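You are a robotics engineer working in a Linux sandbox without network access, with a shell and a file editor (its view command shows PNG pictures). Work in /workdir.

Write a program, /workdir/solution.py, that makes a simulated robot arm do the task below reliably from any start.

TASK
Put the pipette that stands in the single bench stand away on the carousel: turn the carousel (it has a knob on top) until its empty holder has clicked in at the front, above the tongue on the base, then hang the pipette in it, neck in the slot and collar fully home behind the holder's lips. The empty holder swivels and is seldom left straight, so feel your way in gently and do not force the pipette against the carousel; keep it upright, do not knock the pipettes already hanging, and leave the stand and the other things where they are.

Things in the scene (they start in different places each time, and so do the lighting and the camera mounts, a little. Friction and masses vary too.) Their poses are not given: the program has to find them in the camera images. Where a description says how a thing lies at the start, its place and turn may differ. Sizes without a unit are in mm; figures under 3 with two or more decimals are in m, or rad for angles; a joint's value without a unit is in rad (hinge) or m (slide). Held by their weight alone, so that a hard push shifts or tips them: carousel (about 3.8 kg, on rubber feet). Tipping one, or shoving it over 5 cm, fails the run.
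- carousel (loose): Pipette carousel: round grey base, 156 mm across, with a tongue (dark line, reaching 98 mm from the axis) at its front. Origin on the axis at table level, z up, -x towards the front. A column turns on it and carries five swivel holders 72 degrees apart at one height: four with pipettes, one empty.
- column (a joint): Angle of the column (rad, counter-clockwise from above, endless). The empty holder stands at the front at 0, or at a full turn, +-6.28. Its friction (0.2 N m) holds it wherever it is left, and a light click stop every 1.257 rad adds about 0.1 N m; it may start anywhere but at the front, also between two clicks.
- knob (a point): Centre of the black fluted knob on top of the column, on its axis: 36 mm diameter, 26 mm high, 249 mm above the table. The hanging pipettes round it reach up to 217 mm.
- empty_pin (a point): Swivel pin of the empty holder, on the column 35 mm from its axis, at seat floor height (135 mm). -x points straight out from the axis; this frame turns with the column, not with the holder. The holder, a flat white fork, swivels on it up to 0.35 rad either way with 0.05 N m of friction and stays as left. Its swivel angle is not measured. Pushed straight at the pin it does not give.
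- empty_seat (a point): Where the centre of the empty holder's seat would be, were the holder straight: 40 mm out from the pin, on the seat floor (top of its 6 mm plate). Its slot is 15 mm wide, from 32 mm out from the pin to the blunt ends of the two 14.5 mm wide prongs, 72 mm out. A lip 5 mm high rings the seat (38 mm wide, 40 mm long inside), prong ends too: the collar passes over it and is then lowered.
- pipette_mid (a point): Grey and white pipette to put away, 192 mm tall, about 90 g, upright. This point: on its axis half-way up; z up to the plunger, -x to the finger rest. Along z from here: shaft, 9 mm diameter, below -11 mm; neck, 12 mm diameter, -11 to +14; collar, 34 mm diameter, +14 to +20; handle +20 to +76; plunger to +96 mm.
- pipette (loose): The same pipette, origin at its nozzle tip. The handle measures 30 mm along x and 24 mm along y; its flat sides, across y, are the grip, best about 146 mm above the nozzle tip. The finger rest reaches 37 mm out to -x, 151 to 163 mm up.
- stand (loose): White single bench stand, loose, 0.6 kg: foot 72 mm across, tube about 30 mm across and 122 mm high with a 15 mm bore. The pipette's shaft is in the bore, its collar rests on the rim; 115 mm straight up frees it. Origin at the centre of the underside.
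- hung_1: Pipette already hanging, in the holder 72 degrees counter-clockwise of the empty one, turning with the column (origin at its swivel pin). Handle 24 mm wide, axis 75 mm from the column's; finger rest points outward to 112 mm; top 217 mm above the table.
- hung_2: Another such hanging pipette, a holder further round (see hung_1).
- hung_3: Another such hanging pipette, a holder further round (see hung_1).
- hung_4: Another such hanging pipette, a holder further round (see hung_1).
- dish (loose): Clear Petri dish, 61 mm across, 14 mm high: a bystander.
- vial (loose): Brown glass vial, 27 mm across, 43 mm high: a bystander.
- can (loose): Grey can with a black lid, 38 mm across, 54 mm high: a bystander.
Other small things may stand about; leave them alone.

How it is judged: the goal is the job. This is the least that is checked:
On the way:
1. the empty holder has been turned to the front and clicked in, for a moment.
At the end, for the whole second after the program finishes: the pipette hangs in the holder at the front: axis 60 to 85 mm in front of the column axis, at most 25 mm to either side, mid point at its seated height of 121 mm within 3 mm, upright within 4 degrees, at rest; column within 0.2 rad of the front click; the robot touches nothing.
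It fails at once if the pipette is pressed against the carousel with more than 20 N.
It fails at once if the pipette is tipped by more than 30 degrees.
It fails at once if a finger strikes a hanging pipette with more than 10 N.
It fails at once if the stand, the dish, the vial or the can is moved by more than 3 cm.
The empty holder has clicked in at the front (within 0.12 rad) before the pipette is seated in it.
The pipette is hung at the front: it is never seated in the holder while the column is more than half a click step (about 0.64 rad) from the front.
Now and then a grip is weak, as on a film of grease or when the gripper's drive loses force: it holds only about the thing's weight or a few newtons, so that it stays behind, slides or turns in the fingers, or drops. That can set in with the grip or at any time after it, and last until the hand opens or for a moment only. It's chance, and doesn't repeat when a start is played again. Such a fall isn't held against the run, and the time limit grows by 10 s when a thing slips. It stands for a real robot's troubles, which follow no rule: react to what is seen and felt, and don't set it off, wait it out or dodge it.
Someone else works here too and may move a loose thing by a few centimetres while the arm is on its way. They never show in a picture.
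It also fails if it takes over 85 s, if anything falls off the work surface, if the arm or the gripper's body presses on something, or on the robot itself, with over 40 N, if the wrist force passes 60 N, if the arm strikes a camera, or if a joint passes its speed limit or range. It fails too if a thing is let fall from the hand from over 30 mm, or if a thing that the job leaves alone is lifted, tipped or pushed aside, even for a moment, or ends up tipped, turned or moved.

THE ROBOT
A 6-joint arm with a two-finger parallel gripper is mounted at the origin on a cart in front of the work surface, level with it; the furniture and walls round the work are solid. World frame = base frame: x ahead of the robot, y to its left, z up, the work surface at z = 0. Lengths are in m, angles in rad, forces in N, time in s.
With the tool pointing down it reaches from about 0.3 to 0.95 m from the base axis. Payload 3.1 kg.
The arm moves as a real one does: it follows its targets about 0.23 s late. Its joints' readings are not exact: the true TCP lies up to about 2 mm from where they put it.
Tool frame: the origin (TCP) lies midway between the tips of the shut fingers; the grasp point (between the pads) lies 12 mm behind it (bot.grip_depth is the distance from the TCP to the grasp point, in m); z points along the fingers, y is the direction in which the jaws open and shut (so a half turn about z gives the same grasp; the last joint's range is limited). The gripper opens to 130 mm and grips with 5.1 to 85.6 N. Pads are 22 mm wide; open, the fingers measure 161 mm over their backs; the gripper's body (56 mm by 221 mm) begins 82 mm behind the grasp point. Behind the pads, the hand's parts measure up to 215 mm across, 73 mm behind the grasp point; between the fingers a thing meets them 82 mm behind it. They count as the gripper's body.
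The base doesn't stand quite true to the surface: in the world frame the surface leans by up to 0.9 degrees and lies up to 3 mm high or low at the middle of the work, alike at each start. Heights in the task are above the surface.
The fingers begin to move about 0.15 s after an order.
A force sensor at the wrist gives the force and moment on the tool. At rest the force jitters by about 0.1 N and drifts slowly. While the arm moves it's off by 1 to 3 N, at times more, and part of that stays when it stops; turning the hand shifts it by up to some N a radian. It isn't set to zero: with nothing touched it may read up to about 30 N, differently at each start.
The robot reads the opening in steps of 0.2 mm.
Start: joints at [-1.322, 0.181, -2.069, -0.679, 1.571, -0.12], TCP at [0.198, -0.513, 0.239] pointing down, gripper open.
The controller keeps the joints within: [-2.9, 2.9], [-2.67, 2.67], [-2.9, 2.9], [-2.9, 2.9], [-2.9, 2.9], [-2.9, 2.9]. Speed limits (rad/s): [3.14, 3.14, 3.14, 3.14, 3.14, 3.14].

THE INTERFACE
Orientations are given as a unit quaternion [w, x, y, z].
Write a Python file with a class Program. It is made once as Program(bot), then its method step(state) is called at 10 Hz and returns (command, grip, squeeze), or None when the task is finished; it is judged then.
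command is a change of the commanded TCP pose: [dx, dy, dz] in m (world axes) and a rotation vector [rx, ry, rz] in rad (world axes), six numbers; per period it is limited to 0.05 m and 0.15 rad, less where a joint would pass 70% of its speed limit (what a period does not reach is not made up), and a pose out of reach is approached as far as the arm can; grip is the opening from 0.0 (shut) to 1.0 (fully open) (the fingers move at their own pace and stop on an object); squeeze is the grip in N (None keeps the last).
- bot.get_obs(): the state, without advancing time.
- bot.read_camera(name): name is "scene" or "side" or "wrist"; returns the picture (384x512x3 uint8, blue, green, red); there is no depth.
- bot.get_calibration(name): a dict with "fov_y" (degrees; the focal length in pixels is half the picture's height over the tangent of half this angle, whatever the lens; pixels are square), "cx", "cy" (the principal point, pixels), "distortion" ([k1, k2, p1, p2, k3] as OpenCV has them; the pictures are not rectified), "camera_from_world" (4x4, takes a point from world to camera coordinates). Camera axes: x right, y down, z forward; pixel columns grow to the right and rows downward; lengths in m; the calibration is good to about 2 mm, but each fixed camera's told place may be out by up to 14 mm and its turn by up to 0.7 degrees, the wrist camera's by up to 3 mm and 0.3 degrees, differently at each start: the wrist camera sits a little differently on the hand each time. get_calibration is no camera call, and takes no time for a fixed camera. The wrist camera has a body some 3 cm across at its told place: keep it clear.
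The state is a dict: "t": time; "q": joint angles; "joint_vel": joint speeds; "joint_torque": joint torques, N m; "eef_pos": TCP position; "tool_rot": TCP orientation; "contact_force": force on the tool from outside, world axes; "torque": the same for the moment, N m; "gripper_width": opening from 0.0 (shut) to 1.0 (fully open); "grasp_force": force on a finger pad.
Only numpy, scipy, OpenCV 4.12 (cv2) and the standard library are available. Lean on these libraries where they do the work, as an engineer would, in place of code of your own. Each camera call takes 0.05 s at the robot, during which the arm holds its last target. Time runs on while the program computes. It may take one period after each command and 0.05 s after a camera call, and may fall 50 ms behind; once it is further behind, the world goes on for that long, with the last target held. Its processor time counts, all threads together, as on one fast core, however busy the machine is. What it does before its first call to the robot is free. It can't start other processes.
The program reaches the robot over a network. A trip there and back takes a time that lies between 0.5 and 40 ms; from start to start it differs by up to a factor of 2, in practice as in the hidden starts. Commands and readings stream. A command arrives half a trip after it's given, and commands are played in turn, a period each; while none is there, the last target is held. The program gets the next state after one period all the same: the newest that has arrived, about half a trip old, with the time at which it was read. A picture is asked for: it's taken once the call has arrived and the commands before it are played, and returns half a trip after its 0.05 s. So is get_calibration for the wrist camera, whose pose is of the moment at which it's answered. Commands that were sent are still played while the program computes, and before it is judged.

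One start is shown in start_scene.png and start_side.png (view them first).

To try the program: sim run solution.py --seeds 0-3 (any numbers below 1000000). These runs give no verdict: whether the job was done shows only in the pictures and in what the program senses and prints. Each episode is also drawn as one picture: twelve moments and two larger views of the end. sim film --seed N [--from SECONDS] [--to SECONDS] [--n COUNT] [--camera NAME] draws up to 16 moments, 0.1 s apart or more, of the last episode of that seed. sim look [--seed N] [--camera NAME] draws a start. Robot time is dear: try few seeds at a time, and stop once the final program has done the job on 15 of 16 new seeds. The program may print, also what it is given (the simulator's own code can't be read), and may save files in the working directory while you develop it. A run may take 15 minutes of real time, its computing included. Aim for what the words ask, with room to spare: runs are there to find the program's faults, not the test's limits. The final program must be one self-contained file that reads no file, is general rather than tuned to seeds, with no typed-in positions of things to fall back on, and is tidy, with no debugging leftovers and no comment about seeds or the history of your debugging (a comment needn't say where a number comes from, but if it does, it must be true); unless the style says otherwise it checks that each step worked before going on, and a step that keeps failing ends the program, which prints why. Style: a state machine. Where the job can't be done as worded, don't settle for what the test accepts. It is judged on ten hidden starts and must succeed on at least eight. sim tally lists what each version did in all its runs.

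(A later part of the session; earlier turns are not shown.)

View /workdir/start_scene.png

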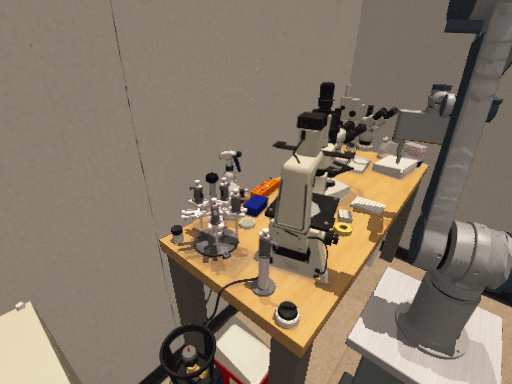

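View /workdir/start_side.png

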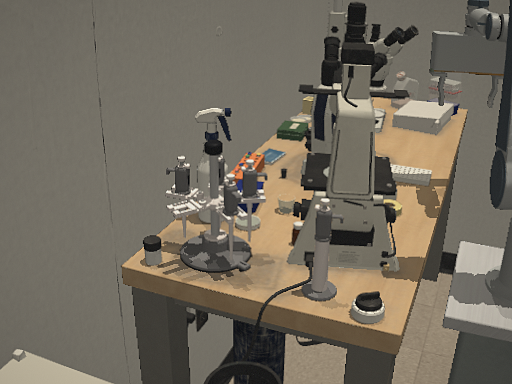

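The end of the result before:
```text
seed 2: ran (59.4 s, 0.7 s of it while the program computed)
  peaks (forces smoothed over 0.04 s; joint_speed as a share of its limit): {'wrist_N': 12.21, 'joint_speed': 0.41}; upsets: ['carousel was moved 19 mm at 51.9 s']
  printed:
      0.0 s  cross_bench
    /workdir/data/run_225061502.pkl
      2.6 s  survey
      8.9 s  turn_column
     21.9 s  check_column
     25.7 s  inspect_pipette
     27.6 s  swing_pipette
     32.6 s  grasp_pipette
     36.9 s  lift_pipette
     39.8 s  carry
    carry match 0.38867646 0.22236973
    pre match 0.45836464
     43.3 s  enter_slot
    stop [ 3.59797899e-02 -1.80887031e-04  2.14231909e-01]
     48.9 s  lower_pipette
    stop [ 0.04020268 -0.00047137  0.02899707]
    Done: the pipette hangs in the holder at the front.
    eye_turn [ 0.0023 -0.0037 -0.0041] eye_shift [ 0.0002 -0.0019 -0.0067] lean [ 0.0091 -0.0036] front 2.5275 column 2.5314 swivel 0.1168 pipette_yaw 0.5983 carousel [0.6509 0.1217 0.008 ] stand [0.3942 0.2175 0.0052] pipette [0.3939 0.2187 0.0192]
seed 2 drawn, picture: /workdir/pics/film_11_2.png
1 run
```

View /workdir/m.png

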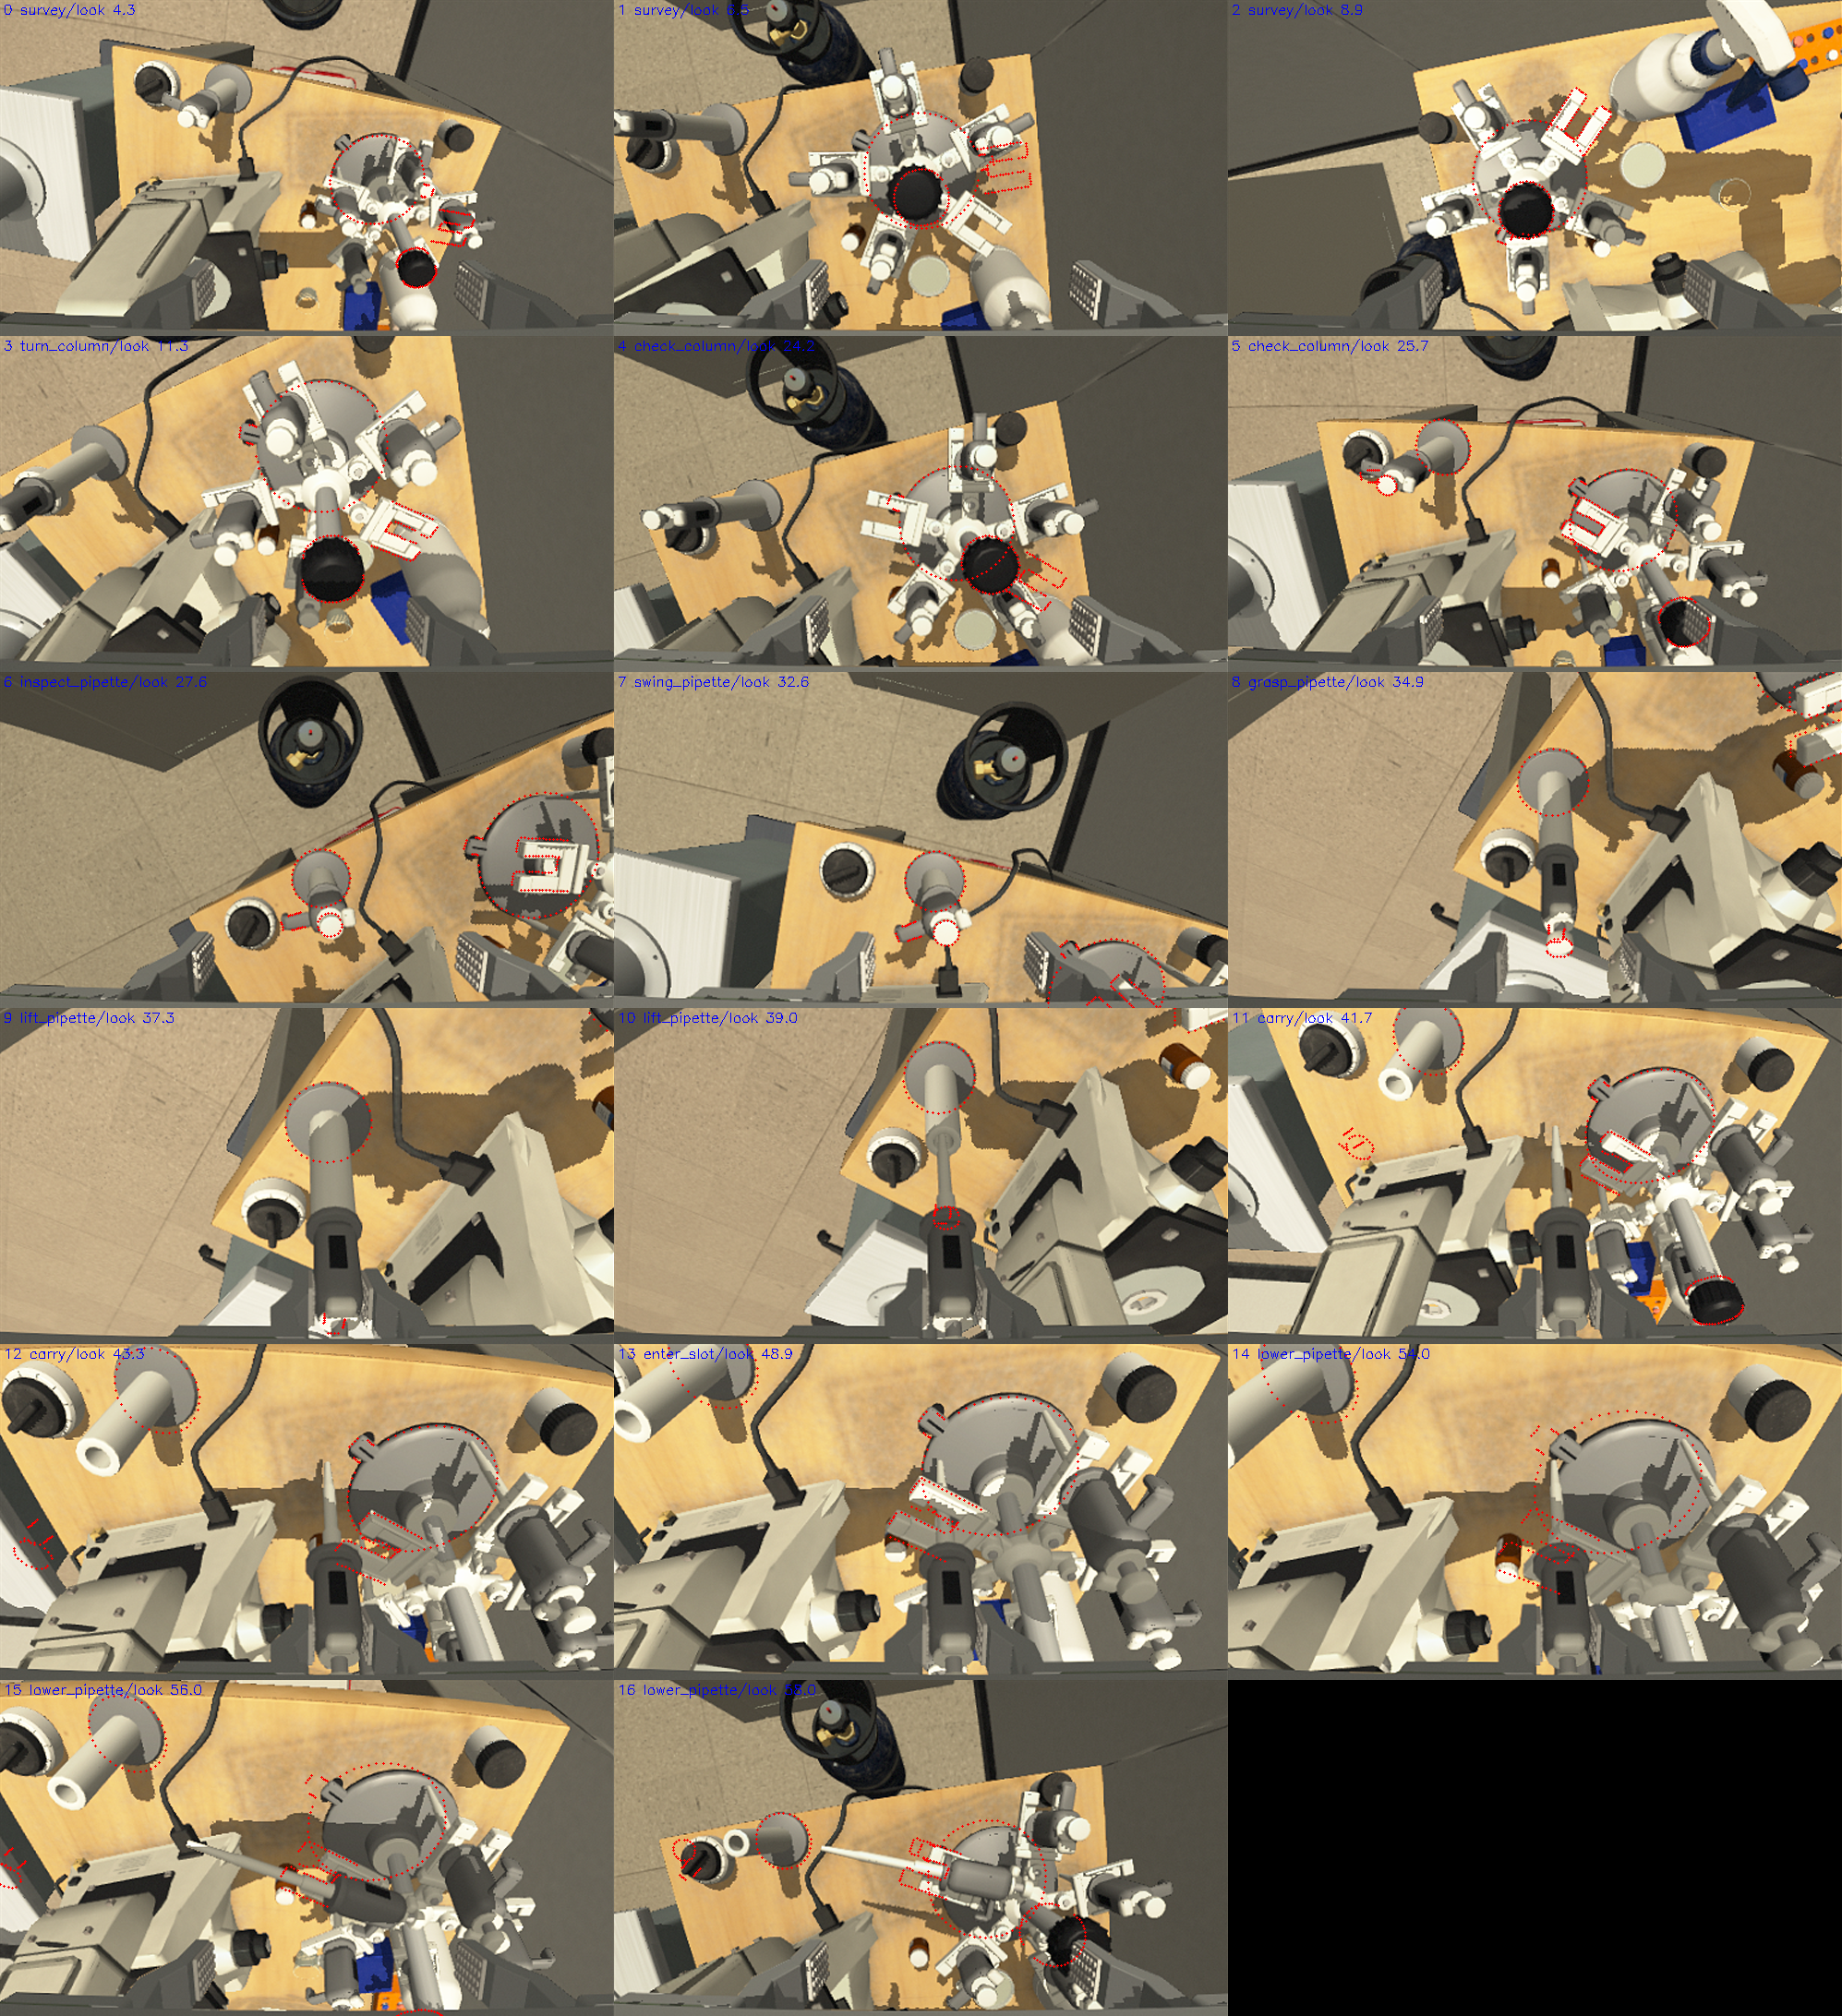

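```bash
cd /workdir; cat >> rv.py <<'E'
def trace(k=-1,t0=0,t1=99,st=1):
    log=load(k)[0];f0=None
    for l in log[::st]:
        if t0<=l['t']<=t1:
            if f0 is None: f0=l['contact_force'];m0=l['torque']
            print('%.2f'%l['t'],l['where'][:28].ljust(28),(l['meas']*[1000,1000,1000,57.3,57.3]).round(1),((l['meas']-l['hand'])*[1000,1000,1000,57.3,57.3]).round(1),(l['contact_force']-f0).round(1),round(l['torque'][2]-m0[2],2),'w%.1f g%.1f'%(l['gripper_width']*130,l['grasp_force']))
def gaps(k=-1):
    log=load(k)[0];g={}
    for l in log:
        n=l['where'].split('/')[0];g[n]=min(g.get(n,999),round(1000*microscope_gap(l['meas'])))
    return g
E
python3 -c "
from rv import *
print(gaps());trace(-1,12,21.5);print();trace(-1,28.5,31.8);print();trace(-1,35.8,39,2);print();trace(-1,43.3,55)"; sim film --seed 2 --from 51.5 --to 52.6 --n 12 --camera side
```

```text
{'cross_bench': 121, 'survey': 66, 'turn_column': 67, 'check_column': 62, 'inspect_pipette': 64, 'swing_pipette': 47, 'grasp_pipette': 50, 'lift_pipette': 49, 'carry': 58, 'enter_slot': 70, 'lower_pipette': 40, '': 44}
12.05 turn_column/move             [650.2 119.6 278.8  68.6  21.8] [ 0.  -0.1 19.5  0.1  0.1] [0. 0. 0.] 0.0 w75.0 g0.0
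12.15 turn_column/wait             [650.2 119.7 271.5  68.6  21.8] [-0.  -0.1 12.2  0.1  0.1] [ 0.2  0.5 -0.4] -0.0 w75.0 g0.0
12.25 turn_column/wait             [650.2 119.8 265.6  68.6  21.8] [-0.   0.   6.3  0.1  0.1] [ 0.3 -0.1 -0.5] 0.0 w75.0 g0.0
12.35 turn_column/wait             [650.2 119.8 261.8  68.6  21.8] [-0.   0.1  2.5  0.   0.1] [ 0.1  0.  -0.2] 0.0 w75.0 g0.0
12.45 turn_column/jaws/wait        [650.3 119.9 260.2  68.6  21.8] [0.1 0.1 0.8 0.  0.1] [-0.   0.  -0.1] -0.01 w75.0 g0.0
12.55 turn_column/jaws/wait        [650.3 119.9 259.5  68.6  21.8] [0.1 0.1 0.1 0.  0. ] [-0.  -0.2 -0.2] -0.0 w75.0 g0.0
12.65 turn_column/jaws/wait        [650.3 119.9 259.1  68.6  21.8] [ 0.1  0.2 -0.2  0.   0. ] [-0.2 -0.1 -0.1] -0.01 w74.6 g0.0
12.75 turn_column/jaws             [650.3 119.9 259.   68.6  21.8] [ 0.1  0.1 -0.3  0.   0. ] [-0.1 -0.1 -0.1] -0.02 w54.3 g0.0
12.85 turn_column/jaws             [650.  120.2 258.9  68.6  21.8] [-0.2  0.4 -0.5  0.1  0. ] [-6.2 -0.1  4. ] -0.39 w34.7 g35.0
12.95 turn_column/twist            [650.  120.2 258.9  68.6  21.8] [ 0.1  0.4 -0.7  1.3  0. ] [-5.6 -0.3  4.5] -0.39 w34.7 g35.0
13.05 turn_column/twist            [650.  120.2 258.9  68.6  21.8] [ 0.4  0.4 -0.9  3.9  0. ] [-5.5 -0.1  4.4] -0.39 w34.7 g35.0
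13.15 turn_column/twist            [650.  120.2 258.9  68.4  21.8] [ 0.7  0.4 -1.2  7.6  0. ] [-5.2 -0.2  4.9] -0.28 w34.7 g35.0
13.25 turn_column/twist            [649.7 120.2 258.9  67.5  21.9] [ 0.4  0.4 -1.4 11.8  0.1] [-0.2 -1.   4.2] 0.27 w34.7 g35.0
13.35 turn_column/twist            [649.6 120.2 258.9  65.6  21.9] [ 0.3  0.4 -1.4 15.   0.1] [ 1.7 -1.2  1.9] 0.47 w34.7 g35.0
13.45 turn_column/twist            [649.6 120.1 258.9  62.4  21.8] [ 0.3  0.4 -1.4 16.9  0. ] [ 1.9 -0.6  1.8] 0.41 w34.7 g35.0
13.55 turn_column/twist            [649.6 120.1 258.8  58.3  21.7] [ 0.2  0.4 -1.4 17.9 -0. ] [ 2.5 -0.6  1.1] 0.46 w34.7 g35.0
13.65 turn_column/twist            [649.6 120.1 258.8  53.6  21.7] [ 0.2  0.3 -1.4 18.4 -0.1] [ 3.1 -0.7  1.4] 0.4 w34.7 g35.0
13.75 turn_column/twist            [649.6 120.1 258.8  48.6  21.7] [ 0.1  0.3 -1.5 18.6 -0.1] [ 2.9 -0.8  0.7] 0.46 w34.7 g35.0
13.85 turn_column/twist            [649.6 120.1 258.7  43.8  21.8] [ 0.   0.3 -1.5 18.8 -0. ] [ 2.9 -1.1  0.4] 0.84 w34.7 g35.0
13.95 turn_column/twist            [649.6 120.1 258.7  38.7  21.8] [-0.1  0.3 -1.6 18.9 -0. ] [ 2.8 -0.5  1.1] 0.7 w34.7 g35.0
14.05 turn_column/twist            [649.6 120.1 258.7  33.6  21.7] [-0.1  0.3 -1.6 18.9 -0. ] [ 3.  -0.6  0.9] 0.62 w34.7 g35.0
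14.15 turn_column/twist            [649.6 120.1 258.6  28.4  21.7] [-0.2  0.3 -1.6 18.9 -0. ] [ 3.1 -0.8  1.2] 0.65 w34.7 g35.0
14.25 turn_column/twist            [649.6 120.1 258.6  23.3  21.7] [-0.2  0.3 -1.7 18.9 -0.1] [ 2.3 -0.7  1. ] 0.61 w34.7 g35.0
14.35 turn_column/twist            [649.6 120.1 258.5  18.2  21.7] [-0.2  0.3 -1.7 18.9 -0.1] [ 2.  -1.   0.8] 0.54 w34.7 g35.0
14.45 turn_column/twist            [649.6 120.1 258.5  13.   21.7] [-0.2  0.3 -1.7 18.9 -0.1] [ 1.9 -0.6  1.1] 0.51 w34.7 g35.0
14.55 turn_column/twist            [649.6 120.1 258.5   7.9  21.7] [-0.2  0.3 -1.8 17.6 -0.1] [ 1.  -0.4  1.7] 0.39 w34.7 g35.0
14.65 turn_column/twist            [649.8 120.1 258.4   2.8  21.7] [ 0.2  0.4 -2.1 15.  -0.1] [-4.2 -0.6  5.3] 0.43 w34.7 g35.0
14.75 turn_column/twist            [649.8 120.1 258.4  -2.1  21.8] [ 0.2  0.4 -2.5 11.4  0. ] [-2.6 -0.9  5.9] 0.35 w34.7 g35.0
14.85 turn_column/twist            [649.8 120.1 258.3  -6.3  21.8] [ 0.3  0.3 -2.8  7.2  0.1] [-2.8 -0.7  5. ] 0.37 w34.7 g35.0
14.95 turn_column/twist            [649.7 120.1 258.3  -9.5  21.9] [ 0.3  0.3 -3.   4.1  0.1] [-2.5 -1.   4.1] 0.29 w34.7 g35.0
15.05 turn_column/twist            [649.7 120.1 258.4 -11.5  21.9] [ 0.2  0.3 -3.   2.1  0.1] [-1.2 -0.4  2.1] 0.29 w34.7 g35.0
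15.15 turn_column/twist            [649.6 120.  258.4 -12.6  21.9] [ 0.1  0.3 -3.   1.   0.1] [ 0.8 -0.3 -1.8] 0.2 w34.7 g35.0
15.25 turn_column/jaws/wait        [649.4 120.  258.4 -13.1  21.9] [-0.   0.2 -2.9  0.5  0.2] [ 2.9  0.2 -6. ] 0.17 w34.7 g34.9
15.35 turn_column/jaws/wait        [649.3 120.  258.5 -13.3  22. ] [-0.1  0.2 -2.9  0.2  0.2] [ 4.7  0.7 -9.5] 0.13 w34.7 g34.9
15.45 turn_column/jaws/wait        [649.2 119.9 258.5 -13.5  22. ] [-0.3  0.2 -2.8  0.1  0.2] [ 3.8  0.3 -5.4] -0.11 w35.0 g2.7
15.55 turn_column/jaws             [649.3 119.9 260.8 -13.6  21.8] [-0.1  0.1 -0.6 -0.1  0. ] [0.4 0.2 0.3] 0.0 w53.5 g0.0
15.65 turn_column/jaws             [649.3 119.9 261.1 -13.6  21.8] [-0.1  0.1 -0.2 -0.1  0. ] [ 0.2  0.1 -0.1] 0.02 w59.2 g0.0
15.75 turn_column/jaws             [649.3 119.8 261.1 -13.6  21.8] [-0.1  0.1 -0.2 -0.1  0. ] [ 0.   0.  -0.1] 0.01 w59.9 g0.0
15.85 turn_column/move             [649.3 119.8 261.1 -13.6  21.8] [-0.2  0.1 -0.2 -2.3  0. ] [-0.   0.1 -0.1] 0.01 w60.0 g0.0
15.95 turn_column/move             [649.3 119.9 261.1 -13.6  21.8] [-0.2  0.1 -0.1 -6.8  0. ] [ 0.1  0.1 -0.1] 0.01 w60.0 g0.0
16.05 turn_column/move             [649.3 119.6 261.1 -13.2  21.8] [ -0.3  -0.2   0.1 -13.3  -0. ] [-0.1  0.2 -0.2] 0.0 w60.0 g0.0
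16.15 turn_column/move             [649.6 118.2 261.9 -11.6  21.7] [ -0.1  -1.6   1.  -18.6  -0.1] [ 0.1 -0.5 -0.2] 0.01 w60.0 g0.0
16.25 turn_column/move             [649.9 116.5 262.   -8.4  21.6] [  0.2  -3.3   1.3 -22.2  -0.2] [ 0.3 -1.2 -0. ] 0.05 w60.0 g0.0
16.35 turn_column/move             [649.9 116.6 261.8  -3.2  21.5] [  0.2  -3.1   1.2 -23.9  -0.2] [ 0.9 -0.2  0.4] 0.01 w60.0 g0.0
16.45 turn_column/move             [649.9 117.  261.5   2.9  21.5] [  0.   -2.8   1.2 -24.6  -0.3] [ 0.2 -0.2 -0.5] 0.01 w60.0 g0.0
16.55 turn_column/move             [649.2 117.8 261.2   9.5  21.6] [ -0.6  -2.    1.1 -24.9  -0.2] [ 0.3 -0.7 -0.6] 0.01 w60.0 g0.0
16.65 turn_column/move             [650.1 120.3 262.   16.2  21.4] [  0.2   0.5   1.9 -24.9  -0.4] [0.4 1.  0.9] -0.03 w60.0 g0.0
16.75 turn_column/move             [650.3 120.  260.3  23.1  21.5] [  0.3   0.3   0.4 -24.9  -0.3] [-0.4 -0.5 -0. ] 0.01 w60.0 g0.0
16.85 turn_column/move             [650.5 120.1 259.7  30.   21.5] [  0.4   0.3   0.  -24.9  -0.3] [ 0.4 -0.3 -0.1] -0.0 w60.0 g0.0
16.95 turn_column/move             [650.6 120.1 259.4  36.9  21.4] [  0.5   0.4  -0.1 -24.8  -0.3] [ 0.5 -0.2  0.1] -0.01 w60.0 g0.0
17.05 turn_column/move             [650.7 120.2 259.2  43.8  21.4] [  0.6   0.4  -0.2 -22.5  -0.4] [0.2 0.4 0.2] -0.01 w60.0 g0.0
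17.15 turn_column/move             [650.9 120.2 259.   50.7  21.4] [  0.7   0.4  -0.3 -17.9  -0.4] [-0.6  0.2 -0.3] 0.01 w60.0 g0.0
17.25 turn_column/wait             [650.9 120.3 258.8  57.1  21.3] [  0.7   0.5  -0.5 -11.5  -0.4] [ 0.   0.4 -0.2] -0.0 w60.0 g0.0
17.35 turn_column/wait             [650.9 120.4 258.8  62.2  21.4] [ 0.7  0.6 -0.5 -6.3 -0.4] [-0.4  1.  -0.2] -0.0 w60.0 g0.0
17.45 turn_column/wait             [650.8 120.4 258.8  65.5  21.4] [ 0.6  0.6 -0.5 -3.  -0.3] [-0.1  0.4 -0.7] -0.01 w60.0 g0.0
17.55 turn_column/jaws/wait        [650.8 120.2 258.9  67.2  21.5] [ 0.6  0.4 -0.4 -1.3 -0.2] [-0.2  0.2  0. ] 0.0 w60.0 g0.0
17.65 turn_column/jaws/wait        [650.7 119.9 258.8  68.   21.6] [ 0.5  0.1 -0.5 -0.6 -0.1] [-0.1 -0.1 -0. ] -0.0 w60.0 g0.0
17.75 turn_column/jaws/wait        [650.5 119.9 258.8  68.3  21.7] [ 0.3  0.1 -0.5 -0.2 -0.1] [-0.2  0.1 -0.4] -0.0 w59.6 g0.0
17.85 turn_column/jaws             [650.4 119.9 258.8  68.5  21.7] [ 0.2  0.2 -0.5 -0.1 -0. ] [-0.2  0.1  0. ] -0.0 w39.3 g0.0
17.95 turn_column/jaws             [650.  120.2 258.7  68.5  21.8] [-0.2  0.4 -0.6 -0.  -0. ] [-3.   0.3  1.2] -0.24 w34.7 g35.0
18.05 turn_column/twist            [650.  120.2 258.7  68.6  21.8] [-0.2  0.4 -0.6  1.3  0. ] [-2.9  0.4  1.4] -0.26 w34.7 g35.0
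18.15 turn_column/twist            [650.  120.2 258.7  68.6  21.8] [-0.1  0.4 -0.6  3.9  0. ] [-3.4  0.6  1.5] -0.3 w34.7 g35.0
18.25 turn_column/twist            [650.  120.2 258.7  68.5  21.8] [ 0.   0.4 -0.6  7.6  0. ] [-3.4  0.6  1.9] -0.18 w34.7 g35.0
18.35 turn_column/twist            [649.6 120.2 258.8  67.6  21.8] [-0.5  0.4 -0.4 11.8  0.1] [ 3.7 -1.  -4.6] 0.56 w34.7 g34.9
18.45 turn_column/twist            [649.6 120.2 258.8  65.5  21.8] [-0.7  0.4 -0.1 14.9  0. ] [ 3.9  0.  -4.8] 0.53 w34.7 g34.9
18.55 turn_column/twist            [649.6 120.2 258.8  62.4  21.8] [-0.8  0.4  0.1 16.9 -0. ] [ 3.4  0.  -5.2] 0.46 w34.7 g34.9
18.65 turn_column/twist            [649.7 120.2 258.7  58.3  21.7] [-0.7  0.4  0.1 18.  -0. ] [ 2.4 -0.8 -3.1] 0.46 w34.7 g34.9
18.75 turn_column/twist            [649.7 120.2 258.7  53.7  21.7] [-0.7  0.4  0.  18.5 -0. ] [ 1.2 -1.1 -2.2] 0.75 w34.7 g35.0
18.85 turn_column/twist            [649.8 120.1 258.6  48.8  21.7] [-0.6  0.4 -0.  18.7 -0.1] [ 0.6 -1.1 -1.4] 0.75 w34.7 g35.0
18.95 turn_column/twist            [649.9 120.2 258.6  43.7  21.7] [-0.6  0.4 -0.1 18.8 -0.1] [ 0.  -0.9 -1.3] 0.48 w34.7 g35.0
19.05 turn_column/twist            [649.8 120.1 258.5  38.6  21.7] [-0.6  0.4 -0.1 18.8 -0.1] [-0.9 -1.3 -1.2] 0.62 w34.7 g35.0
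19.15 turn_column/twist            [649.8 120.2 258.5  33.5  21.7] [-0.6  0.4 -0.1 18.8 -0.1] [-0.  -1.2 -0.8] 0.52 w34.7 g35.0
19.25 turn_column/twist            [649.8 120.1 258.5  28.4  21.7] [-0.6  0.4 -0.2 18.8 -0.1] [-0.3 -1.5 -1. ] 0.45 w34.7 g35.0
19.35 turn_column/twist            [649.8 120.1 258.4  23.2  21.6] [-0.6  0.3 -0.2 18.8 -0.1] [-0.2 -1.2 -1.4] 0.45 w34.7 g35.0
19.45 turn_column/twist            [649.8 120.1 258.4  18.1  21.6] [-0.6  0.3 -0.2 18.9 -0.1] [-0.1 -0.4 -1.7] 0.48 w34.7 g35.0
19.55 turn_column/twist            [649.8 120.1 258.4  13.   21.6] [-0.6  0.3 -0.3 18.8 -0.2] [ 0.3 -0.6 -1.8] 0.33 w34.7 g35.0
19.65 turn_column/twist            [649.8 120.1 258.3   7.9  21.6] [-0.6  0.3 -0.3 17.6 -0.2] [ 0.  -0.7 -0.5] 0.3 w34.7 g35.0
19.75 turn_column/twist            [650.  120.1 258.2   2.7  21.6] [-0.1  0.3 -0.5 15.  -0.1] [-6.  -0.7  2.5] 0.34 w34.7 g35.0
19.85 turn_column/twist            [650.  120.1 258.2  -2.1  21.8] [ 0.1  0.3 -0.6 11.4 -0. ] [-5.1 -1.2  3. ] 0.31 w34.7 g35.0
19.95 turn_column/twist            [649.9 120.1 258.2  -6.3  21.8] [ 0.3  0.3 -0.7  7.2  0. ] [-4.4 -0.5  2.5] 0.35 w34.7 g35.0
20.05 turn_column/twist            [649.9 120.  258.2  -9.5  21.8] [ 0.4  0.3 -0.7  4.1  0. ] [-4.2 -0.7  2.3] 0.32 w34.7 g35.0
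20.15 turn_column/twist            [649.8 120.  258.2 -11.5  21.8] [ 0.4  0.3 -0.7  2.1  0. ] [-3.3 -0.5  1.4] 0.31 w34.7 g35.0
20.25 turn_column/twist            [649.8 120.  258.2 -12.5  21.8] [ 0.4  0.3 -0.7  1.   0. ] [-2.6 -0.   1. ] 0.29 w34.7 g35.0
20.35 turn_column/jaws/wait        [649.8 120.  258.2 -13.1  21.8] [ 0.4  0.2 -0.7  0.5  0. ] [-2.  -0.   0.4] 0.24 w34.7 g35.0
20.45 turn_column/jaws/wait        [649.7 120.  258.2 -13.3  21.8] [ 0.3  0.2 -0.7  0.3  0. ] [-1.2  0.2 -0.1] 0.24 w34.7 g35.0
20.55 turn_column/jaws/wait        [649.7 119.9 258.2 -13.4  21.8] [ 0.3  0.2 -0.7  0.1  0. ] [ 0.   0.5 -1.2] 0.04 w35.2 g2.8
20.65 turn_column/jaws             [649.9 119.6 258.4 -13.5  21.8] [ 0.5 -0.2 -0.5  0.  -0. ] [ 0.2 -0.  -0.2] 0.02 w53.5 g0.0
20.75 turn_column/jaws             [649.9 119.6 258.5 -13.5  21.8] [ 0.5 -0.2 -0.4  0.  -0. ] [ 0.2  0.  -0.1] 0.02 w59.2 g0.0
20.85 turn_column/jaws             [649.7 119.6 258.4 -13.5  21.8] [ 0.3 -0.2 -0.5  0.  -0. ] [ 0.2 -0.1 -0.2] 0.02 w59.9 g0.0
20.95 turn_column/jaws/wait        [649.7 119.7 258.4 -13.5  21.8] [ 0.3 -0.1 -0.5  0.   0. ] [ 0.3 -0.1 -0.2] 0.01 w60.0 g0.0
21.05 turn_column/jaws/wait        [649.7 119.7 258.4 -13.5  21.8] [ 0.3 -0.1 -0.5  0.   0. ] [ 0.2  0.1 -0.1] 0.02 w60.0 g0.0
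21.15 turn_column/jaws/wait        [649.7 119.7 258.4 -13.5  21.8] [ 0.3 -0.1 -0.5  0.   0. ] [ 0.2 -0.1 -0.2] 0.01 w60.4 g0.0
21.25 turn_column/jaws             [649.7 119.7 258.4 -13.6  21.8] [ 0.3 -0.1 -0.5 -0.   0. ] [ 0.2 -0.  -0.2] 0.02 w72.6 g0.0
21.35 turn_column/jaws             [649.7 119.7 258.4 -13.5  21.8] [ 0.3 -0.1 -0.5  0.   0. ] [ 0.2  0.  -0.2] 0.01 w74.6 g0.0
21.45 turn_column/jaws             [649.7 119.7 258.4 -13.5  21.8] [ 0.3 -0.  -0.5  0.   0. ] [ 0.2 -0.1 -0.2] 0.02 w75.0 g0.0

28.53 swing_pipette/move           [392.8 218.6 236.8  53.1  -0. ] [-0.   0.2 16.1  0.9 -0. ] [0. 0. 0.] 0.0 w40.1 g0.0
28.63 swing_pipette/move           [392.9 218.7 232.6  52.6  -0. ] [ 0.1  0.2 15.3  0.4 -0. ] [ 0.4 -0.3  0.1] 0.0 w40.0 g0.0
28.73 swing_pipette/move           [392.9 218.7 228.   52.4   0. ] [ 0.1  0.2 12.3  0.2  0. ] [ 0.3 -0.3  0.1] -0.0 w40.0 g0.0
28.83 swing_pipette/wait           [392.8 218.7 223.3  52.3   0. ] [0.  0.2 7.7 0.1 0. ] [-0.1 -0.   0.2] 0.01 w40.0 g0.0
28.93 swing_pipette/wait           [392.8 218.7 219.5  52.2   0.1] [-0.   0.2  3.9  0.1  0.1] [-0.4 -0.1 -0.5] 0.0 w40.0 g0.0
29.03 swing_pipette/jaws/wait      [392.8 218.7 217.1  52.2   0.1] [-0.   0.2  1.4  0.1  0.1] [-0.4 -0.4 -0.5] 0.01 w40.0 g0.0
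29.13 swing_pipette/jaws/wait      [392.8 218.7 216.   52.2   0. ] [0.  0.2 0.3 0.  0. ] [-0.1 -0.5 -0.1] 0.0 w40.0 g0.0
29.23 swing_pipette/jaws/wait      [392.9 218.7 215.5  52.2   0. ] [ 0.1  0.2 -0.1  0.   0. ] [-0.3 -0.6  0.2] -0.01 w39.7 g0.0
29.33 swing_pipette/jaws           [392.9 218.7 215.3  52.2   0. ] [ 0.1  0.2 -0.3  0.   0. ] [-0.4 -0.4 -0. ] -0.01 w19.3 g0.0
29.43 swing_pipette/jaws           [393.  218.5 215.3  52.2   0. ] [ 0.2  0.1 -0.4  0.   0. ] [-0.4 -0.4  0.4] -0.0 w16.2 g6.0
29.53 swing_pipette/move           [393.  218.6 215.3  52.2   0. ] [ 0.2  0.1 -0.4 -1.8  0. ] [-0.4 -0.5  0.6] -0.0 w16.2 g6.0
29.63 swing_pipette/move           [393.  218.5 215.3  52.2   0. ] [ 0.2  0.1 -0.4 -5.6  0. ] [-0.4 -0.4  0.7] -0.0 w16.2 g6.0
29.73 swing_pipette/move           [393.  218.5 215.3  52.5   0. ] [  0.2   0.   -0.4 -10.9   0. ] [-0.3 -0.3  1. ] -0.0 w16.2 g6.0
29.83 swing_pipette/move           [393.  218.6 215.2  53.9   0. ] [  0.2   0.1  -0.4 -15.1   0. ] [-0.4 -0.5  0.6] -0.01 w16.2 g6.0
29.93 swing_pipette/move           [392.8 219.  215.2  56.8  -0. ] [  0.    0.5  -0.4 -17.9  -0. ] [-0.6 -1.   0.3] -0.0 w16.2 g6.0
30.03 swing_pipette/move           [392.8 219.1 215.2  61.1  -0. ] [ -0.    0.6  -0.4 -19.3  -0. ] [-0.3 -0.6  0.7] -0.01 w16.2 g6.0
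30.13 swing_pipette/move           [392.8 219.1 215.2  66.1  -0.1] [ -0.    0.6  -0.4 -19.9  -0.1] [-0.5 -0.2  0.9] -0.0 w16.2 g6.0
30.23 swing_pipette/move           [392.8 219.1 215.2  71.4  -0.1] [ -0.    0.6  -0.4 -20.2  -0.1] [-0.7  0.2  0.7] -0.01 w16.2 g6.0
30.33 swing_pipette/move           [392.8 219.1 215.2  76.9  -0.1] [ -0.    0.6  -0.4 -20.3  -0.1] [-0.9 -0.2  0.8] -0.01 w16.2 g6.0
30.43 swing_pipette/move           [392.7 219.1 215.2  82.5  -0.1] [ -0.1   0.6  -0.5 -18.5  -0.1] [-0.6 -0.4  0.8] -0.0 w16.2 g6.0
30.53 swing_pipette/move           [392.7 219.1 215.2  88.1  -0.1] [ -0.1   0.6  -0.5 -14.7  -0.1] [-0.8  0.1  0.6] -0.01 w16.2 g6.0
< truncated lines 119-141 >
...  34.3  35.3] [ -1.2  -0.2 -35.3   0.    0.3] [ 0.2 -0.4 -0.9] -0.0 w23.8 g25.0
38.03 lift_pipette/move            [393.  217.1 196.8  34.3  35.1] [ -0.1   0.4 -40.3   0.    0.1] [-0.2 -0.6 -0.6] -0.0 w23.8 g25.0
38.23 lift_pipette/move            [393.4 217.2 218.5  34.3  35. ] [  0.3   0.6 -38.3   0.    0.1] [-0.2 -0.8 -0.1] 0.0 w23.8 g25.0
38.43 lift_pipette/move            [393.4 217.  240.4  34.3  35. ] [  0.3   0.5 -24.8   0.    0. ] [ 0.2 -0.6 -0.9] -0.0 w23.8 g25.0
38.63 lift_pipette/look/settle/wai [393.3 216.8 256.6  34.3  35. ] [ 0.2  0.3 -8.6  0.   0. ] [ 0.1  0.1 -0.7] 0.01 w23.8 g25.0
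38.83 lift_pipette/look/settle/wai [393.1 216.7 263.   34.3  35. ] [ 0.   0.2 -2.2  0.   0. ] [-0.1 -0.2 -1. ] -0.0 w23.8 g25.0

43.31 enter_slot/wait              [542.2 182.7 223.   92.5  35. ] [ 0.   0.3 -0.1  0.   0. ] [0. 0. 0.] 0.0 w23.8 g25.0
43.54 enter_slot/wait              [542.3 182.7 222.7  92.5  35. ] [ 0.1  0.2 -0.4  0.   0. ] [0.2 0.2 0.3] 0.0 w23.9 g10.0
43.64 enter_slot/wait              [542.2 182.7 222.6  92.5  35. ] [ 0.   0.2 -0.5  0.   0. ] [0.2 0.2 0.3] 0.01 w23.9 g10.0
43.74 enter_slot/feel              [542.2 182.6 222.6  92.5  35. ] [-0.6  0.5 -0.5  0.   0. ] [0.1 0.3 0.3] 0.01 w23.9 g10.0
43.84 enter_slot/feel              [542.2 182.6 222.6  92.5  35. ] [-1.9  1.2 -0.5  0.   0. ] [0.2 0.3 0.3] 0.01 w23.9 g10.0
43.94 enter_slot/feel              [542.3 182.6 222.5  92.5  35. ] [-3.2  1.8 -0.6  0.   0. ] [0.1 0.1 0.1] -0.0 w23.9 g10.0
44.04 enter_slot/feel              [542.5 182.2 222.3  92.5  35. ] [-4.2  2.2 -0.8  0.   0.1] [0.  0.2 0.2] 0.01 w23.9 g10.0
44.14 enter_slot/feel              [542.9 181.5 221.8  92.5  35. ] [-5.1  2.2 -1.3  0.   0.1] [0.2 0.2 0.1] 0.0 w23.9 g10.0
44.24 enter_slot/feel              [543.5 180.6 221.2  92.5  35.1] [-5.9  2.  -1.9  0.   0.1] [-0.3  0.4 -0.1] -0.01 w23.9 g10.0
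44.34 enter_slot/feel              [545.1 180.1 221.6  92.5  35. ] [-5.6  2.2 -1.5  0.   0.1] [0.2 0.4 0.2] 0.01 w23.9 g10.0
44.44 enter_slot/feel              [546.8 179.6 222.   92.5  35. ] [-5.2  2.4 -1.1  0.   0.1] [-0.1  0.2  0.4] 0.01 w23.9 g10.0
44.54 enter_slot/feel              [548.3 179.  222.3  92.5  35. ] [-4.9  2.5 -0.9  0.   0.1] [-0.2  0.1  0. ] 0.0 w23.9 g10.0
44.64 enter_slot/feel              [549.7 178.4 222.4  92.5  35. ] [-4.8  2.6 -0.7  0.   0.1] [-0.   0.3  0. ] 0.01 w23.9 g10.0
44.74 enter_slot/feel              [551.1 177.7 222.5  92.5  35. ] [-4.7  2.6 -0.7  0.   0. ] [-0.1  0.5  0.1] 0.0 w23.9 g10.0
44.84 enter_slot/feel              [552.4 177.1 222.5  92.5  35. ] [-4.7  2.6 -0.6  0.   0. ] [-0.1  0.3  0. ] 0.01 w23.9 g10.0
44.94 enter_slot/feel              [553.8 176.4 222.5  92.5  35. ] [-4.7  2.7 -0.6  0.   0. ] [-0.2 -0.2  0.1] 0.0 w23.9 g10.0
45.04 enter_slot/feel              [555.1 175.7 222.5  92.5  35. ] [-4.6  2.7 -0.6  0.   0. ] [-0.1  0.2  0.2] 0.01 w23.9 g10.0
45.14 enter_slot/feel              [556.4 175.  222.6  92.5  35. ] [-4.6  2.7 -0.6  0.   0. ] [-0.   0.4  0.1] -0.0 w23.9 g10.0
45.24 enter_slot/feel              [557.7 174.3 222.6  92.5  35. ] [-4.6  2.7 -0.6  0.   0. ] [-0.3  0.2  0.1] 0.01 w23.9 g10.0
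45.34 enter_slot/feel              [559.  173.6 222.6  92.5  35. ] [-4.6  2.7 -0.6  0.   0. ] [-0.2  0.3  0.3] 0.01 w23.9 g10.0
45.44 enter_slot/feel              [560.3 172.9 222.6  92.5  35. ] [-4.6  2.7 -0.5  0.   0. ] [0.  0.3 0.1] 0.0 w23.9 g10.0
45.54 enter_slot/feel              [561.6 172.2 222.6  92.5  35. ] [-4.6  2.7 -0.5  0.   0. ] [ 0.2 -0.1  0. ] 0.0 w23.9 g10.0
45.64 enter_slot/feel              [562.9 171.5 222.6  92.5  35. ] [-4.6  2.7 -0.5  0.   0. ] [ 0.  -0.1  0.1] 0.01 w23.9 g10.0
45.74 enter_slot/feel              [564.2 170.8 222.6  92.5  35. ] [-4.6  2.7 -0.5  0.   0. ] [ 0.1  0.  -0.2] 0.01 w23.9 g10.0
45.84 enter_slot/feel              [565.5 170.1 222.5  92.5  35. ] [-4.6  2.7 -0.6  0.   0. ] [-0.2  0.6  0.1] 0.01 w23.9 g10.0
45.94 enter_slot/feel              [566.8 169.4 222.6  92.5  35. ] [-4.6  2.7 -0.5  0.   0. ] [-0.   0.5  0.1] 0.01 w23.9 g10.0
46.04 enter_slot/feel              [568.1 168.7 222.6  92.5  35. ] [-4.6  2.7 -0.6  0.   0. ] [ 0.1 -0.1  0.1] 0.01 w23.9 g10.0
46.14 enter_slot/feel              [569.4 168.  222.6  92.5  35. ] [-4.6  2.7 -0.5  0.   0. ] [-0.   0.1  0.1] 0.01 w23.9 g10.0
46.24 enter_slot/feel              [570.7 167.3 222.6  92.5  35. ] [-4.6  2.7 -0.5  0.   0. ] [-0.   0.  -0.1] 0.01 w23.9 g10.0
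46.34 enter_slot/feel              [572.  166.6 222.6  92.5  35. ] [-4.6  2.7 -0.5  0.   0. ] [ 0.1  0.3 -0.2] 0.01 w23.9 g10.0
46.44 enter_slot/feel              [573.3 166.  222.6  92.5  35. ] [-4.6  2.7 -0.5  0.   0. ] [-0.3  0.   0.3] 0.01 w23.9 g10.0
46.54 enter_slot/feel              [574.6 165.2 222.6  92.5  35. ] [-4.6  2.7 -0.5  0.   0. ] [-0.   0.4 -0.2] 0.01 w23.9 g10.0
46.64 enter_slot/feel              [575.9 164.6 222.6  92.5  35. ] [-4.6  2.7 -0.5  0.   0. ] [-0.   0.3 -0.3] 0.0 w23.9 g10.0
46.74 enter_slot/feel              [577.2 163.9 222.6  92.5  35. ] [-4.6  2.7 -0.5  0.   0. ] [-0.4  0.1 -0. ] 0.01 w23.9 g10.0
46.84 enter_slot/feel              [578.5 163.2 222.5  92.5  35. ] [-4.6  2.7 -0.5  0.   0. ] [-0.1  0.3  0.2] 0.0 w23.9 g10.0
46.94 enter_slot/feel              [579.8 162.5 222.5  92.5  35. ] [-4.6  2.7 -0.5  0.   0. ] [ 0.4 -0.1  0. ] 0.0 w23.9 g10.0
47.04 enter_slot/feel              [581.1 161.8 222.5  92.5  35. ] [-4.6  2.7 -0.5  0.   0. ] [0.3 0.3 0.1] 0.01 w23.9 g10.0
47.14 enter_slot/feel              [582.4 161.1 222.5  92.5  35. ] [-4.6  2.7 -0.5  0.   0. ] [-0.2  0.2 -0.3] 0.01 w23.9 g10.0
47.24 enter_slot/feel              [583.7 160.3 222.6  92.5  35. ] [-4.6  2.7 -0.5  0.   0. ] [-0.2  0.2  0. ] 0.0 w23.9 g10.0
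47.34 enter_slot/feel              [585.  159.7 222.5  92.5  35. ] [-4.6  2.7 -0.6  0.   0. ] [ 0.  -0.2  0.1] -0.0 w23.9 g10.0
47.44 enter_slot/feel              [586.3 159.  222.5  92.5  35. ] [-4.6  2.7 -0.5  0.   0. ] [-0.2  0.1  0.2] 0.01 w23.9 g10.0
47.54 enter_slot/feel              [587.6 158.3 222.5  92.5  35. ] [-4.6  2.7 -0.5  0.   0. ] [-0.1  0.1  0.1] 0.01 w23.9 g10.0
47.64 enter_slot/feel              [588.9 157.6 222.5  92.5  35. ] [-4.   2.3 -0.5  0.   0. ] [-0.2  0.2 -0. ] 0.01 w23.9 g10.0
47.74 enter_slot/feel/wait         [589.9 157.1 222.3  92.6  35. ] [ 0.7 -0.2 -0.8  0.   0. ] [-2.3  1.   0.7] -0.23 w23.9 g10.0
47.84 enter_slot/feel/wait         [590.6 156.6 222.   92.6  35. ] [ 1.4 -0.6 -1.1  0.1  0. ] [-3.5  1.7  1.1] -0.38 w23.9 g10.0
47.94 enter_slot/feel/wait         [590.9 156.5 221.9  92.6  35. ] [ 1.7 -0.7 -1.2  0.1  0. ] [-3.5  1.8  0.7] -0.4 w23.9 g10.0
48.04 enter_slot/feel/wait         [590.9 156.5 221.9  92.5  35. ] [ 1.7 -0.8 -1.2  0.   0. ] [-3.6  1.7  0.8] -0.42 w23.9 g10.0
48.14 enter_slot/move              [590.8 156.6 221.9  92.5  35. ] [ 2.5 -1.  -1.2 -0.   0. ] [-3.4  1.3  0.3] -0.41 w23.9 g10.0
48.24 enter_slot/move              [590.7 156.9 222.1  92.5  35. ] [ 4.1 -1.7 -1.  -0.   0. ] [-2.4  1.3 -0.6] -0.28 w23.9 g10.0
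48.34 enter_slot/move              [590.4 157.1 222.6  92.5  35. ] [ 4.6 -2.  -0.5 -0.   0. ] [-1.   1.1 -0.3] -0.14 w23.9 g10.0
48.44 enter_slot/look/settle/wait  [589.8 157.2 223.2  92.5  35. ] [ 4.  -1.8  0.1 -0.   0.1] [0.3 0.1 0.2] 0.02 w23.9 g10.0
48.54 enter_slot/look/settle/wait  [588.7 157.9 223.3  92.5  35. ] [ 2.9 -1.2  0.3 -0.   0.1] [ 0.2 -0.1  0.2] 0.0 w23.9 g10.0
48.64 enter_slot/look/settle/wait  [587.7 158.4 223.4  92.5  35. ] [ 1.9 -0.6  0.3  0.   0.1] [ 0.   0.2 -0. ] -0.0 w23.9 g10.0
48.74 enter_slot/look/settle/wait  [587.  158.9 223.2  92.5  35. ] [ 1.2 -0.1  0.1  0.   0.1] [ 0.1  0.4 -0.3] 0.01 w23.9 g10.0
48.84 enter_slot/look/settle       [586.7 159.2 223.1  92.5  35. ] [0.9 0.1 0.  0.  0. ] [0.1 0.4 0.1] 0.01 w23.9 g10.0
48.94 lower_pipette/feel           [586.3 159.2 222.9  92.5  35. ] [0.5 0.2 0.2 0.  0. ] [0.3 0.5 0.1] 0.01 w23.9 g10.0
49.17 lower_pipette/feel           [586.  159.2 222.7  92.5  35. ] [0.2 0.2 0.8 0.  0. ] [0.3 0.4 0. ] 0.0 w23.9 g10.0
49.27 lower_pipette/feel           [585.9 159.2 222.6  92.5  35. ] [0.1 0.1 1.5 0.  0. ] [0.2 0.3 0.1] 0.01 w23.9 g10.0
49.38 lower_pipette/feel           [585.8 159.1 222.4  92.5  35. ] [-0.   0.1  2.1  0.   0. ] [ 0.3  0.3 -0. ] 0.01 w23.9 g10.0
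49.48 lower_pipette/feel           [585.4 159.1 222.1  92.5  35. ] [-0.4 -0.   2.6  0.   0.1] [ 0.2  0.1 -0.3] 0.0 w23.9 g10.0
49.58 lower_pipette/feel           [585.3 159.  221.9  92.5  35. ] [-0.5 -0.1  3.2  0.   0. ] [0.4 0.3 0.1] 0.01 w23.9 g10.0
49.67 lower_pipette/feel           [585.6 159.1 221.4  92.5  35. ] [-0.2  0.   3.5  0.   0. ] [0.2 0.4 0.2] 0.01 w23.9 g10.0
49.77 lower_pipette/feel           [585.7 159.1 220.2  92.5  35. ] [-0.2  0.1  3.1  0.   0. ] [0.2 0.5 0. ] 0.01 w23.9 g10.0
49.88 lower_pipette/feel           [585.7 159.2 219.1  92.5  35. ] [-0.1  0.1  2.8  0.   0. ] [0.1 0.4 0.1] 0.01 w23.9 g10.0
49.98 lower_pipette/feel           [585.8 159.2 218.1  92.5  35. ] [-0.   0.1  2.6  0.   0. ] [0.1 0.  0.4] 0.01 w23.9 g10.0
50.08 lower_pipette/feel           [585.8 159.2 217.1  92.5  35. ] [-0.   0.1  2.4  0.   0. ] [-0.   0.1  0.1] 0.01 w23.9 g10.0
50.17 lower_pipette/feel           [585.8 159.2 216.3  92.5  35. ] [0.  0.1 2.4 0.  0. ] [0.1 0.2 0.1] 0.01 w23.9 g10.0
50.27 lower_pipette/feel           [585.9 159.2 215.5  92.5  35. ] [0.  0.1 2.3 0.  0. ] [0.2 0.3 0.2] 0.01 w23.9 g10.0
50.38 lower_pipette/feel           [585.9 159.3 214.7  92.5  35. ] [0.  0.1 2.3 0.  0. ] [0.  0.4 0.6] 0.01 w23.9 g10.0
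50.48 lower_pipette/feel           [585.9 159.3 213.9  92.5  35. ] [0.  0.1 2.3 0.  0. ] [0.2 0.4 0.2] 0.0 w23.9 g10.0
50.58 lower_pipette/feel           [585.9 159.3 213.1  92.5  35. ] [0.  0.1 2.3 0.  0. ] [0.2 0.3 0.3] 0.0 w23.9 g10.0
50.67 lower_pipette/feel           [585.9 159.3 212.3  92.5  35. ] [0.  0.1 2.3 0.  0. ] [ 0.2 -0.2 -0. ] -0.0 w23.9 g10.0
50.77 lower_pipette/feel           [585.9 159.3 211.5  92.5  35. ] [0.1 0.1 2.3 0.  0. ] [0.2 0.4 0.2] 0.01 w23.9 g10.0
50.88 lower_pipette/feel           [585.9 159.3 210.7  92.5  35. ] [0.  0.1 2.3 0.  0. ] [0.3 0.4 0. ] 0.01 w23.9 g10.0
50.98 lower_pipette/feel           [585.9 159.3 209.9  92.5  35. ] [0.  0.1 2.3 0.  0. ] [0.2 0.3 0.3] 0.01 w23.9 g10.0
51.08 lower_pipette/feel           [585.9 159.3 209.1  92.5  35. ] [0.  0.1 2.3 0.  0. ] [0.1 0.4 0.3] 0.0 w23.9 g10.0
51.17 lower_pipette/feel           [585.9 159.3 208.3  92.5  35. ] [0.  0.1 2.3 0.  0. ] [0.1 0.5 0.1] 0.01 w23.9 g10.0
51.27 lower_pipette/feel           [585.9 159.3 207.5  92.5  35. ] [0.  0.1 2.3 0.  0. ] [ 0.1  0.4 -0. ] 0.0 w23.9 g10.0
51.38 lower_pipette/feel           [585.9 159.3 206.7  92.5  35. ] [0.  0.1 2.3 0.  0. ] [0.2 0.3 0.2] 0.01 w23.9 g10.0
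51.48 lower_pipette/feel           [585.9 159.3 205.9  92.5  35. ] [0.  0.1 2.3 0.  0. ] [0.3 0.1 0.5] 0.0 w23.9 g10.0
51.58 lower_pipette/feel           [585.9 159.3 205.1  92.5  35. ] [0.1 0.1 2.3 0.  0. ] [0.3 0.2 0.3] 0.01 w23.9 g10.0
51.67 lower_pipette/feel           [585.9 159.3 204.3  92.5  35. ] [0.  0.1 2.3 0.  0. ] [0.1 0.1 0.4] -0.0 w23.9 g10.0
51.77 lower_pipette/feel           [585.9 159.3 203.5  92.5  35. ] [0.1 0.1 2.3 0.  0. ] [-0.1  0.2  0.3] 0.0 w23.9 g10.0
51.88 lower_pipette/feel           [585.9 159.4 202.7  92.5  35. ] [0.  0.2 2.3 0.  0. ] [-0.1  0.6  0.2] 0.01 w23.9 g10.0
51.98 lower_pipette/feel           [585.9 159.5 201.9  92.5  35. ] [0.  0.2 2.3 0.  0. ] [0.1 0.4 0.5] 0.0 w23.9 g10.0
52.08 lower_pipette/feel           [585.9 159.5 201.1  92.5  35. ] [0.  0.2 2.3 0.  0. ] [0.6 0.3 0.4] 0.01 w23.9 g10.0
52.17 lower_pipette/feel           [585.9 159.5 200.3  92.5  35. ] [0.  0.2 2.3 0.  0. ] [0.5 0.6 0.4] 0.01 w23.9 g10.0
52.27 lower_pipette/feel           [585.9 159.5 199.5  92.5  35. ] [0.  0.2 2.3 0.  0. ] [0.4 0.3 0.1] 0.0 w23.9 g10.0
52.38 lower_pipette/feel           [585.9 159.5 198.7  92.5  35. ] [0.  0.2 2.3 0.  0. ] [0.2 0.2 0.1] 0.01 w23.9 g10.0
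52.48 lower_pipette/feel           [585.9 159.5 197.9  92.5  35. ] [0.  0.2 2.3 0.  0. ] [0.  0.3 0.2] 0.01 w23.9 g10.0
52.58 lower_pipette/feel           [585.9 159.5 197.1  92.5  35. ] [0.  0.2 2.3 0.  0. ] [-0.1  0.4  0.1] 0.01 w23.9 g10.0
52.67 lower_pipette/feel           [585.9 159.5 196.4  92.5  35. ] [0.  0.2 2.3 0.  0. ] [0.  0.1 0.2] 0.01 w23.9 g10.0
52.77 lower_pipette/feel           [585.9 159.5 195.6  92.5  35. ] [0.  0.2 2.3 0.  0. ] [-0.3  0.1  0.2] 0.0 w23.9 g10.0
52.88 lower_pipette/feel           [585.9 159.5 194.7  92.5  35. ] [0.  0.2 2.3 0.  0. ] [-0.1 -0.1  0.3] 0.0 w23.9 g10.0
52.98 lower_pipette/feel           [585.9 159.5 194.   92.5  35. ] [0.  0.2 2.3 0.  0. ] [0.  0.1 0.4] 0.0 w23.9 g10.0
53.08 lower_pipette/feel           [586.  159.5 193.2  92.5  35. ] [0.1 0.2 2.4 0.  0. ] [-0.4  0.1  1.8] -0.06 w23.9 g10.0
53.17 lower_pipette/feel/wait      [586.4 159.6 193.1  92.5  35. ] [ 0.5  0.3 -0.7  0.   0. ] [-1.   0.1  4.8] -0.12 w23.9 g10.0
53.27 lower_pipette/feel/wait      [586.7 159.6 192.9  92.5  35. ] [ 0.8  0.3 -0.9  0.   0. ] [-1.8  0.4  7.7] -0.21 w23.9 g10.0
53.38 lower_pipette/feel/wait      [586.9 159.6 192.9  92.6  35. ] [ 1.   0.3 -0.9  0.   0. ] [-1.8  0.5  8.2] -0.2 w23.9 g10.0
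53.48 lower_pipette/feel/wait      [586.9 159.6 192.9  92.6  35. ] [ 1.   0.3 -0.9  0.   0. ] [-1.9  0.4  8. ] -0.21 w23.9 g10.0
53.58 lower_pipette/look/settle/wa [586.9 159.6 192.9  92.6  35. ] [ 1.   0.3 -0.9  0.   0. ] [-1.9  0.5  8.1] -0.2 w23.9 g10.0
53.67 lower_pipette/look/settle/wa [586.9 159.6 192.9  92.6  35. ] [ 1.   0.3 -0.9  0.   0. ] [-1.2  0.7  8.3] -0.13 w23.9 g10.0
53.77 lower_pipette/look/settle/wa [586.8 159.6 192.9  92.6  35. ] [ 0.9  0.3 -0.9  0.   0.1] [-1.   0.9  8.2] -0.11 w23.9 g10.0
53.88 lower_pipette/look/settle/wa [586.8 159.6 192.8  92.6  35. ] [ 0.9  0.3 -0.9  0.   0.1] [-0.8  1.   8.2] -0.09 w23.9 g10.0
53.98 lower_pipette/let_go/jaws/wa [586.8 159.6 192.9  92.6  35. ] [ 0.9  0.3 -0.9  0.   0.1] [-0.9  0.9  8.3] -0.08 w23.9 g10.0
54.21 lower_pipette/let_go/jaws/wa [586.8 159.6 192.9  92.6  35. ] [ 0.9  0.3 -0.9  0.   0.1] [-0.8  1.   8.3] -0.09 w23.9 g10.0
54.31 lower_pipette/let_go/jaws/wa [586.8 159.6 192.8  92.5  35. ] [ 0.9  0.3 -1.   0.   0. ] [1.  0.4 4.1] 0.06 w24.2 g0.0
54.41 lower_pipette/let_go/jaws    [586.2 159.5 192.3  92.5  35. ] [ 0.3  0.2 -1.5  0.   0.1] [ 1.7 -0.   1.4] 0.12 w34.2 g0.3
54.51 lower_pipette/let_go/jaws    [585.9 159.4 192.   92.5  35. ] [-0.   0.1 -1.8  0.   0.1] [0.5 0.3 1.2] 0.02 w35.8 g0.0
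54.61 lower_pipette/let_go/move    [585.7 159.3 191.8  92.5  35. ] [-0.1 -2.  -4.8  0.   0.1] [0.6 0.  1.1] 0.02 w36.0 g0.1
54.71 lower_pipette/let_go/move    [585.5 159.3 192.   92.5  35. ] [ -0.1  -6.  -10.4   0.    0.1] [0.3 0.2 1. ] 0.02 w36.0 g0.0
54.81 lower_pipette/let_go/move    [585.  159.3 192.3  92.5  35.1] [ -0.4 -12.  -18.7   0.    0.1] [-0.1  0.1  0.6] 0.01 w36.0 g0.0
54.91 lower_pipette/let_go/move    [585.  160.8 194.6  92.5  35.1] [ -0.1 -18.6 -27.9   0.    0.1] [-0.1 -0.3  0.3] 0.01 w36.0 g0.0
picture: /workdir/pics/part_0_2.png
```

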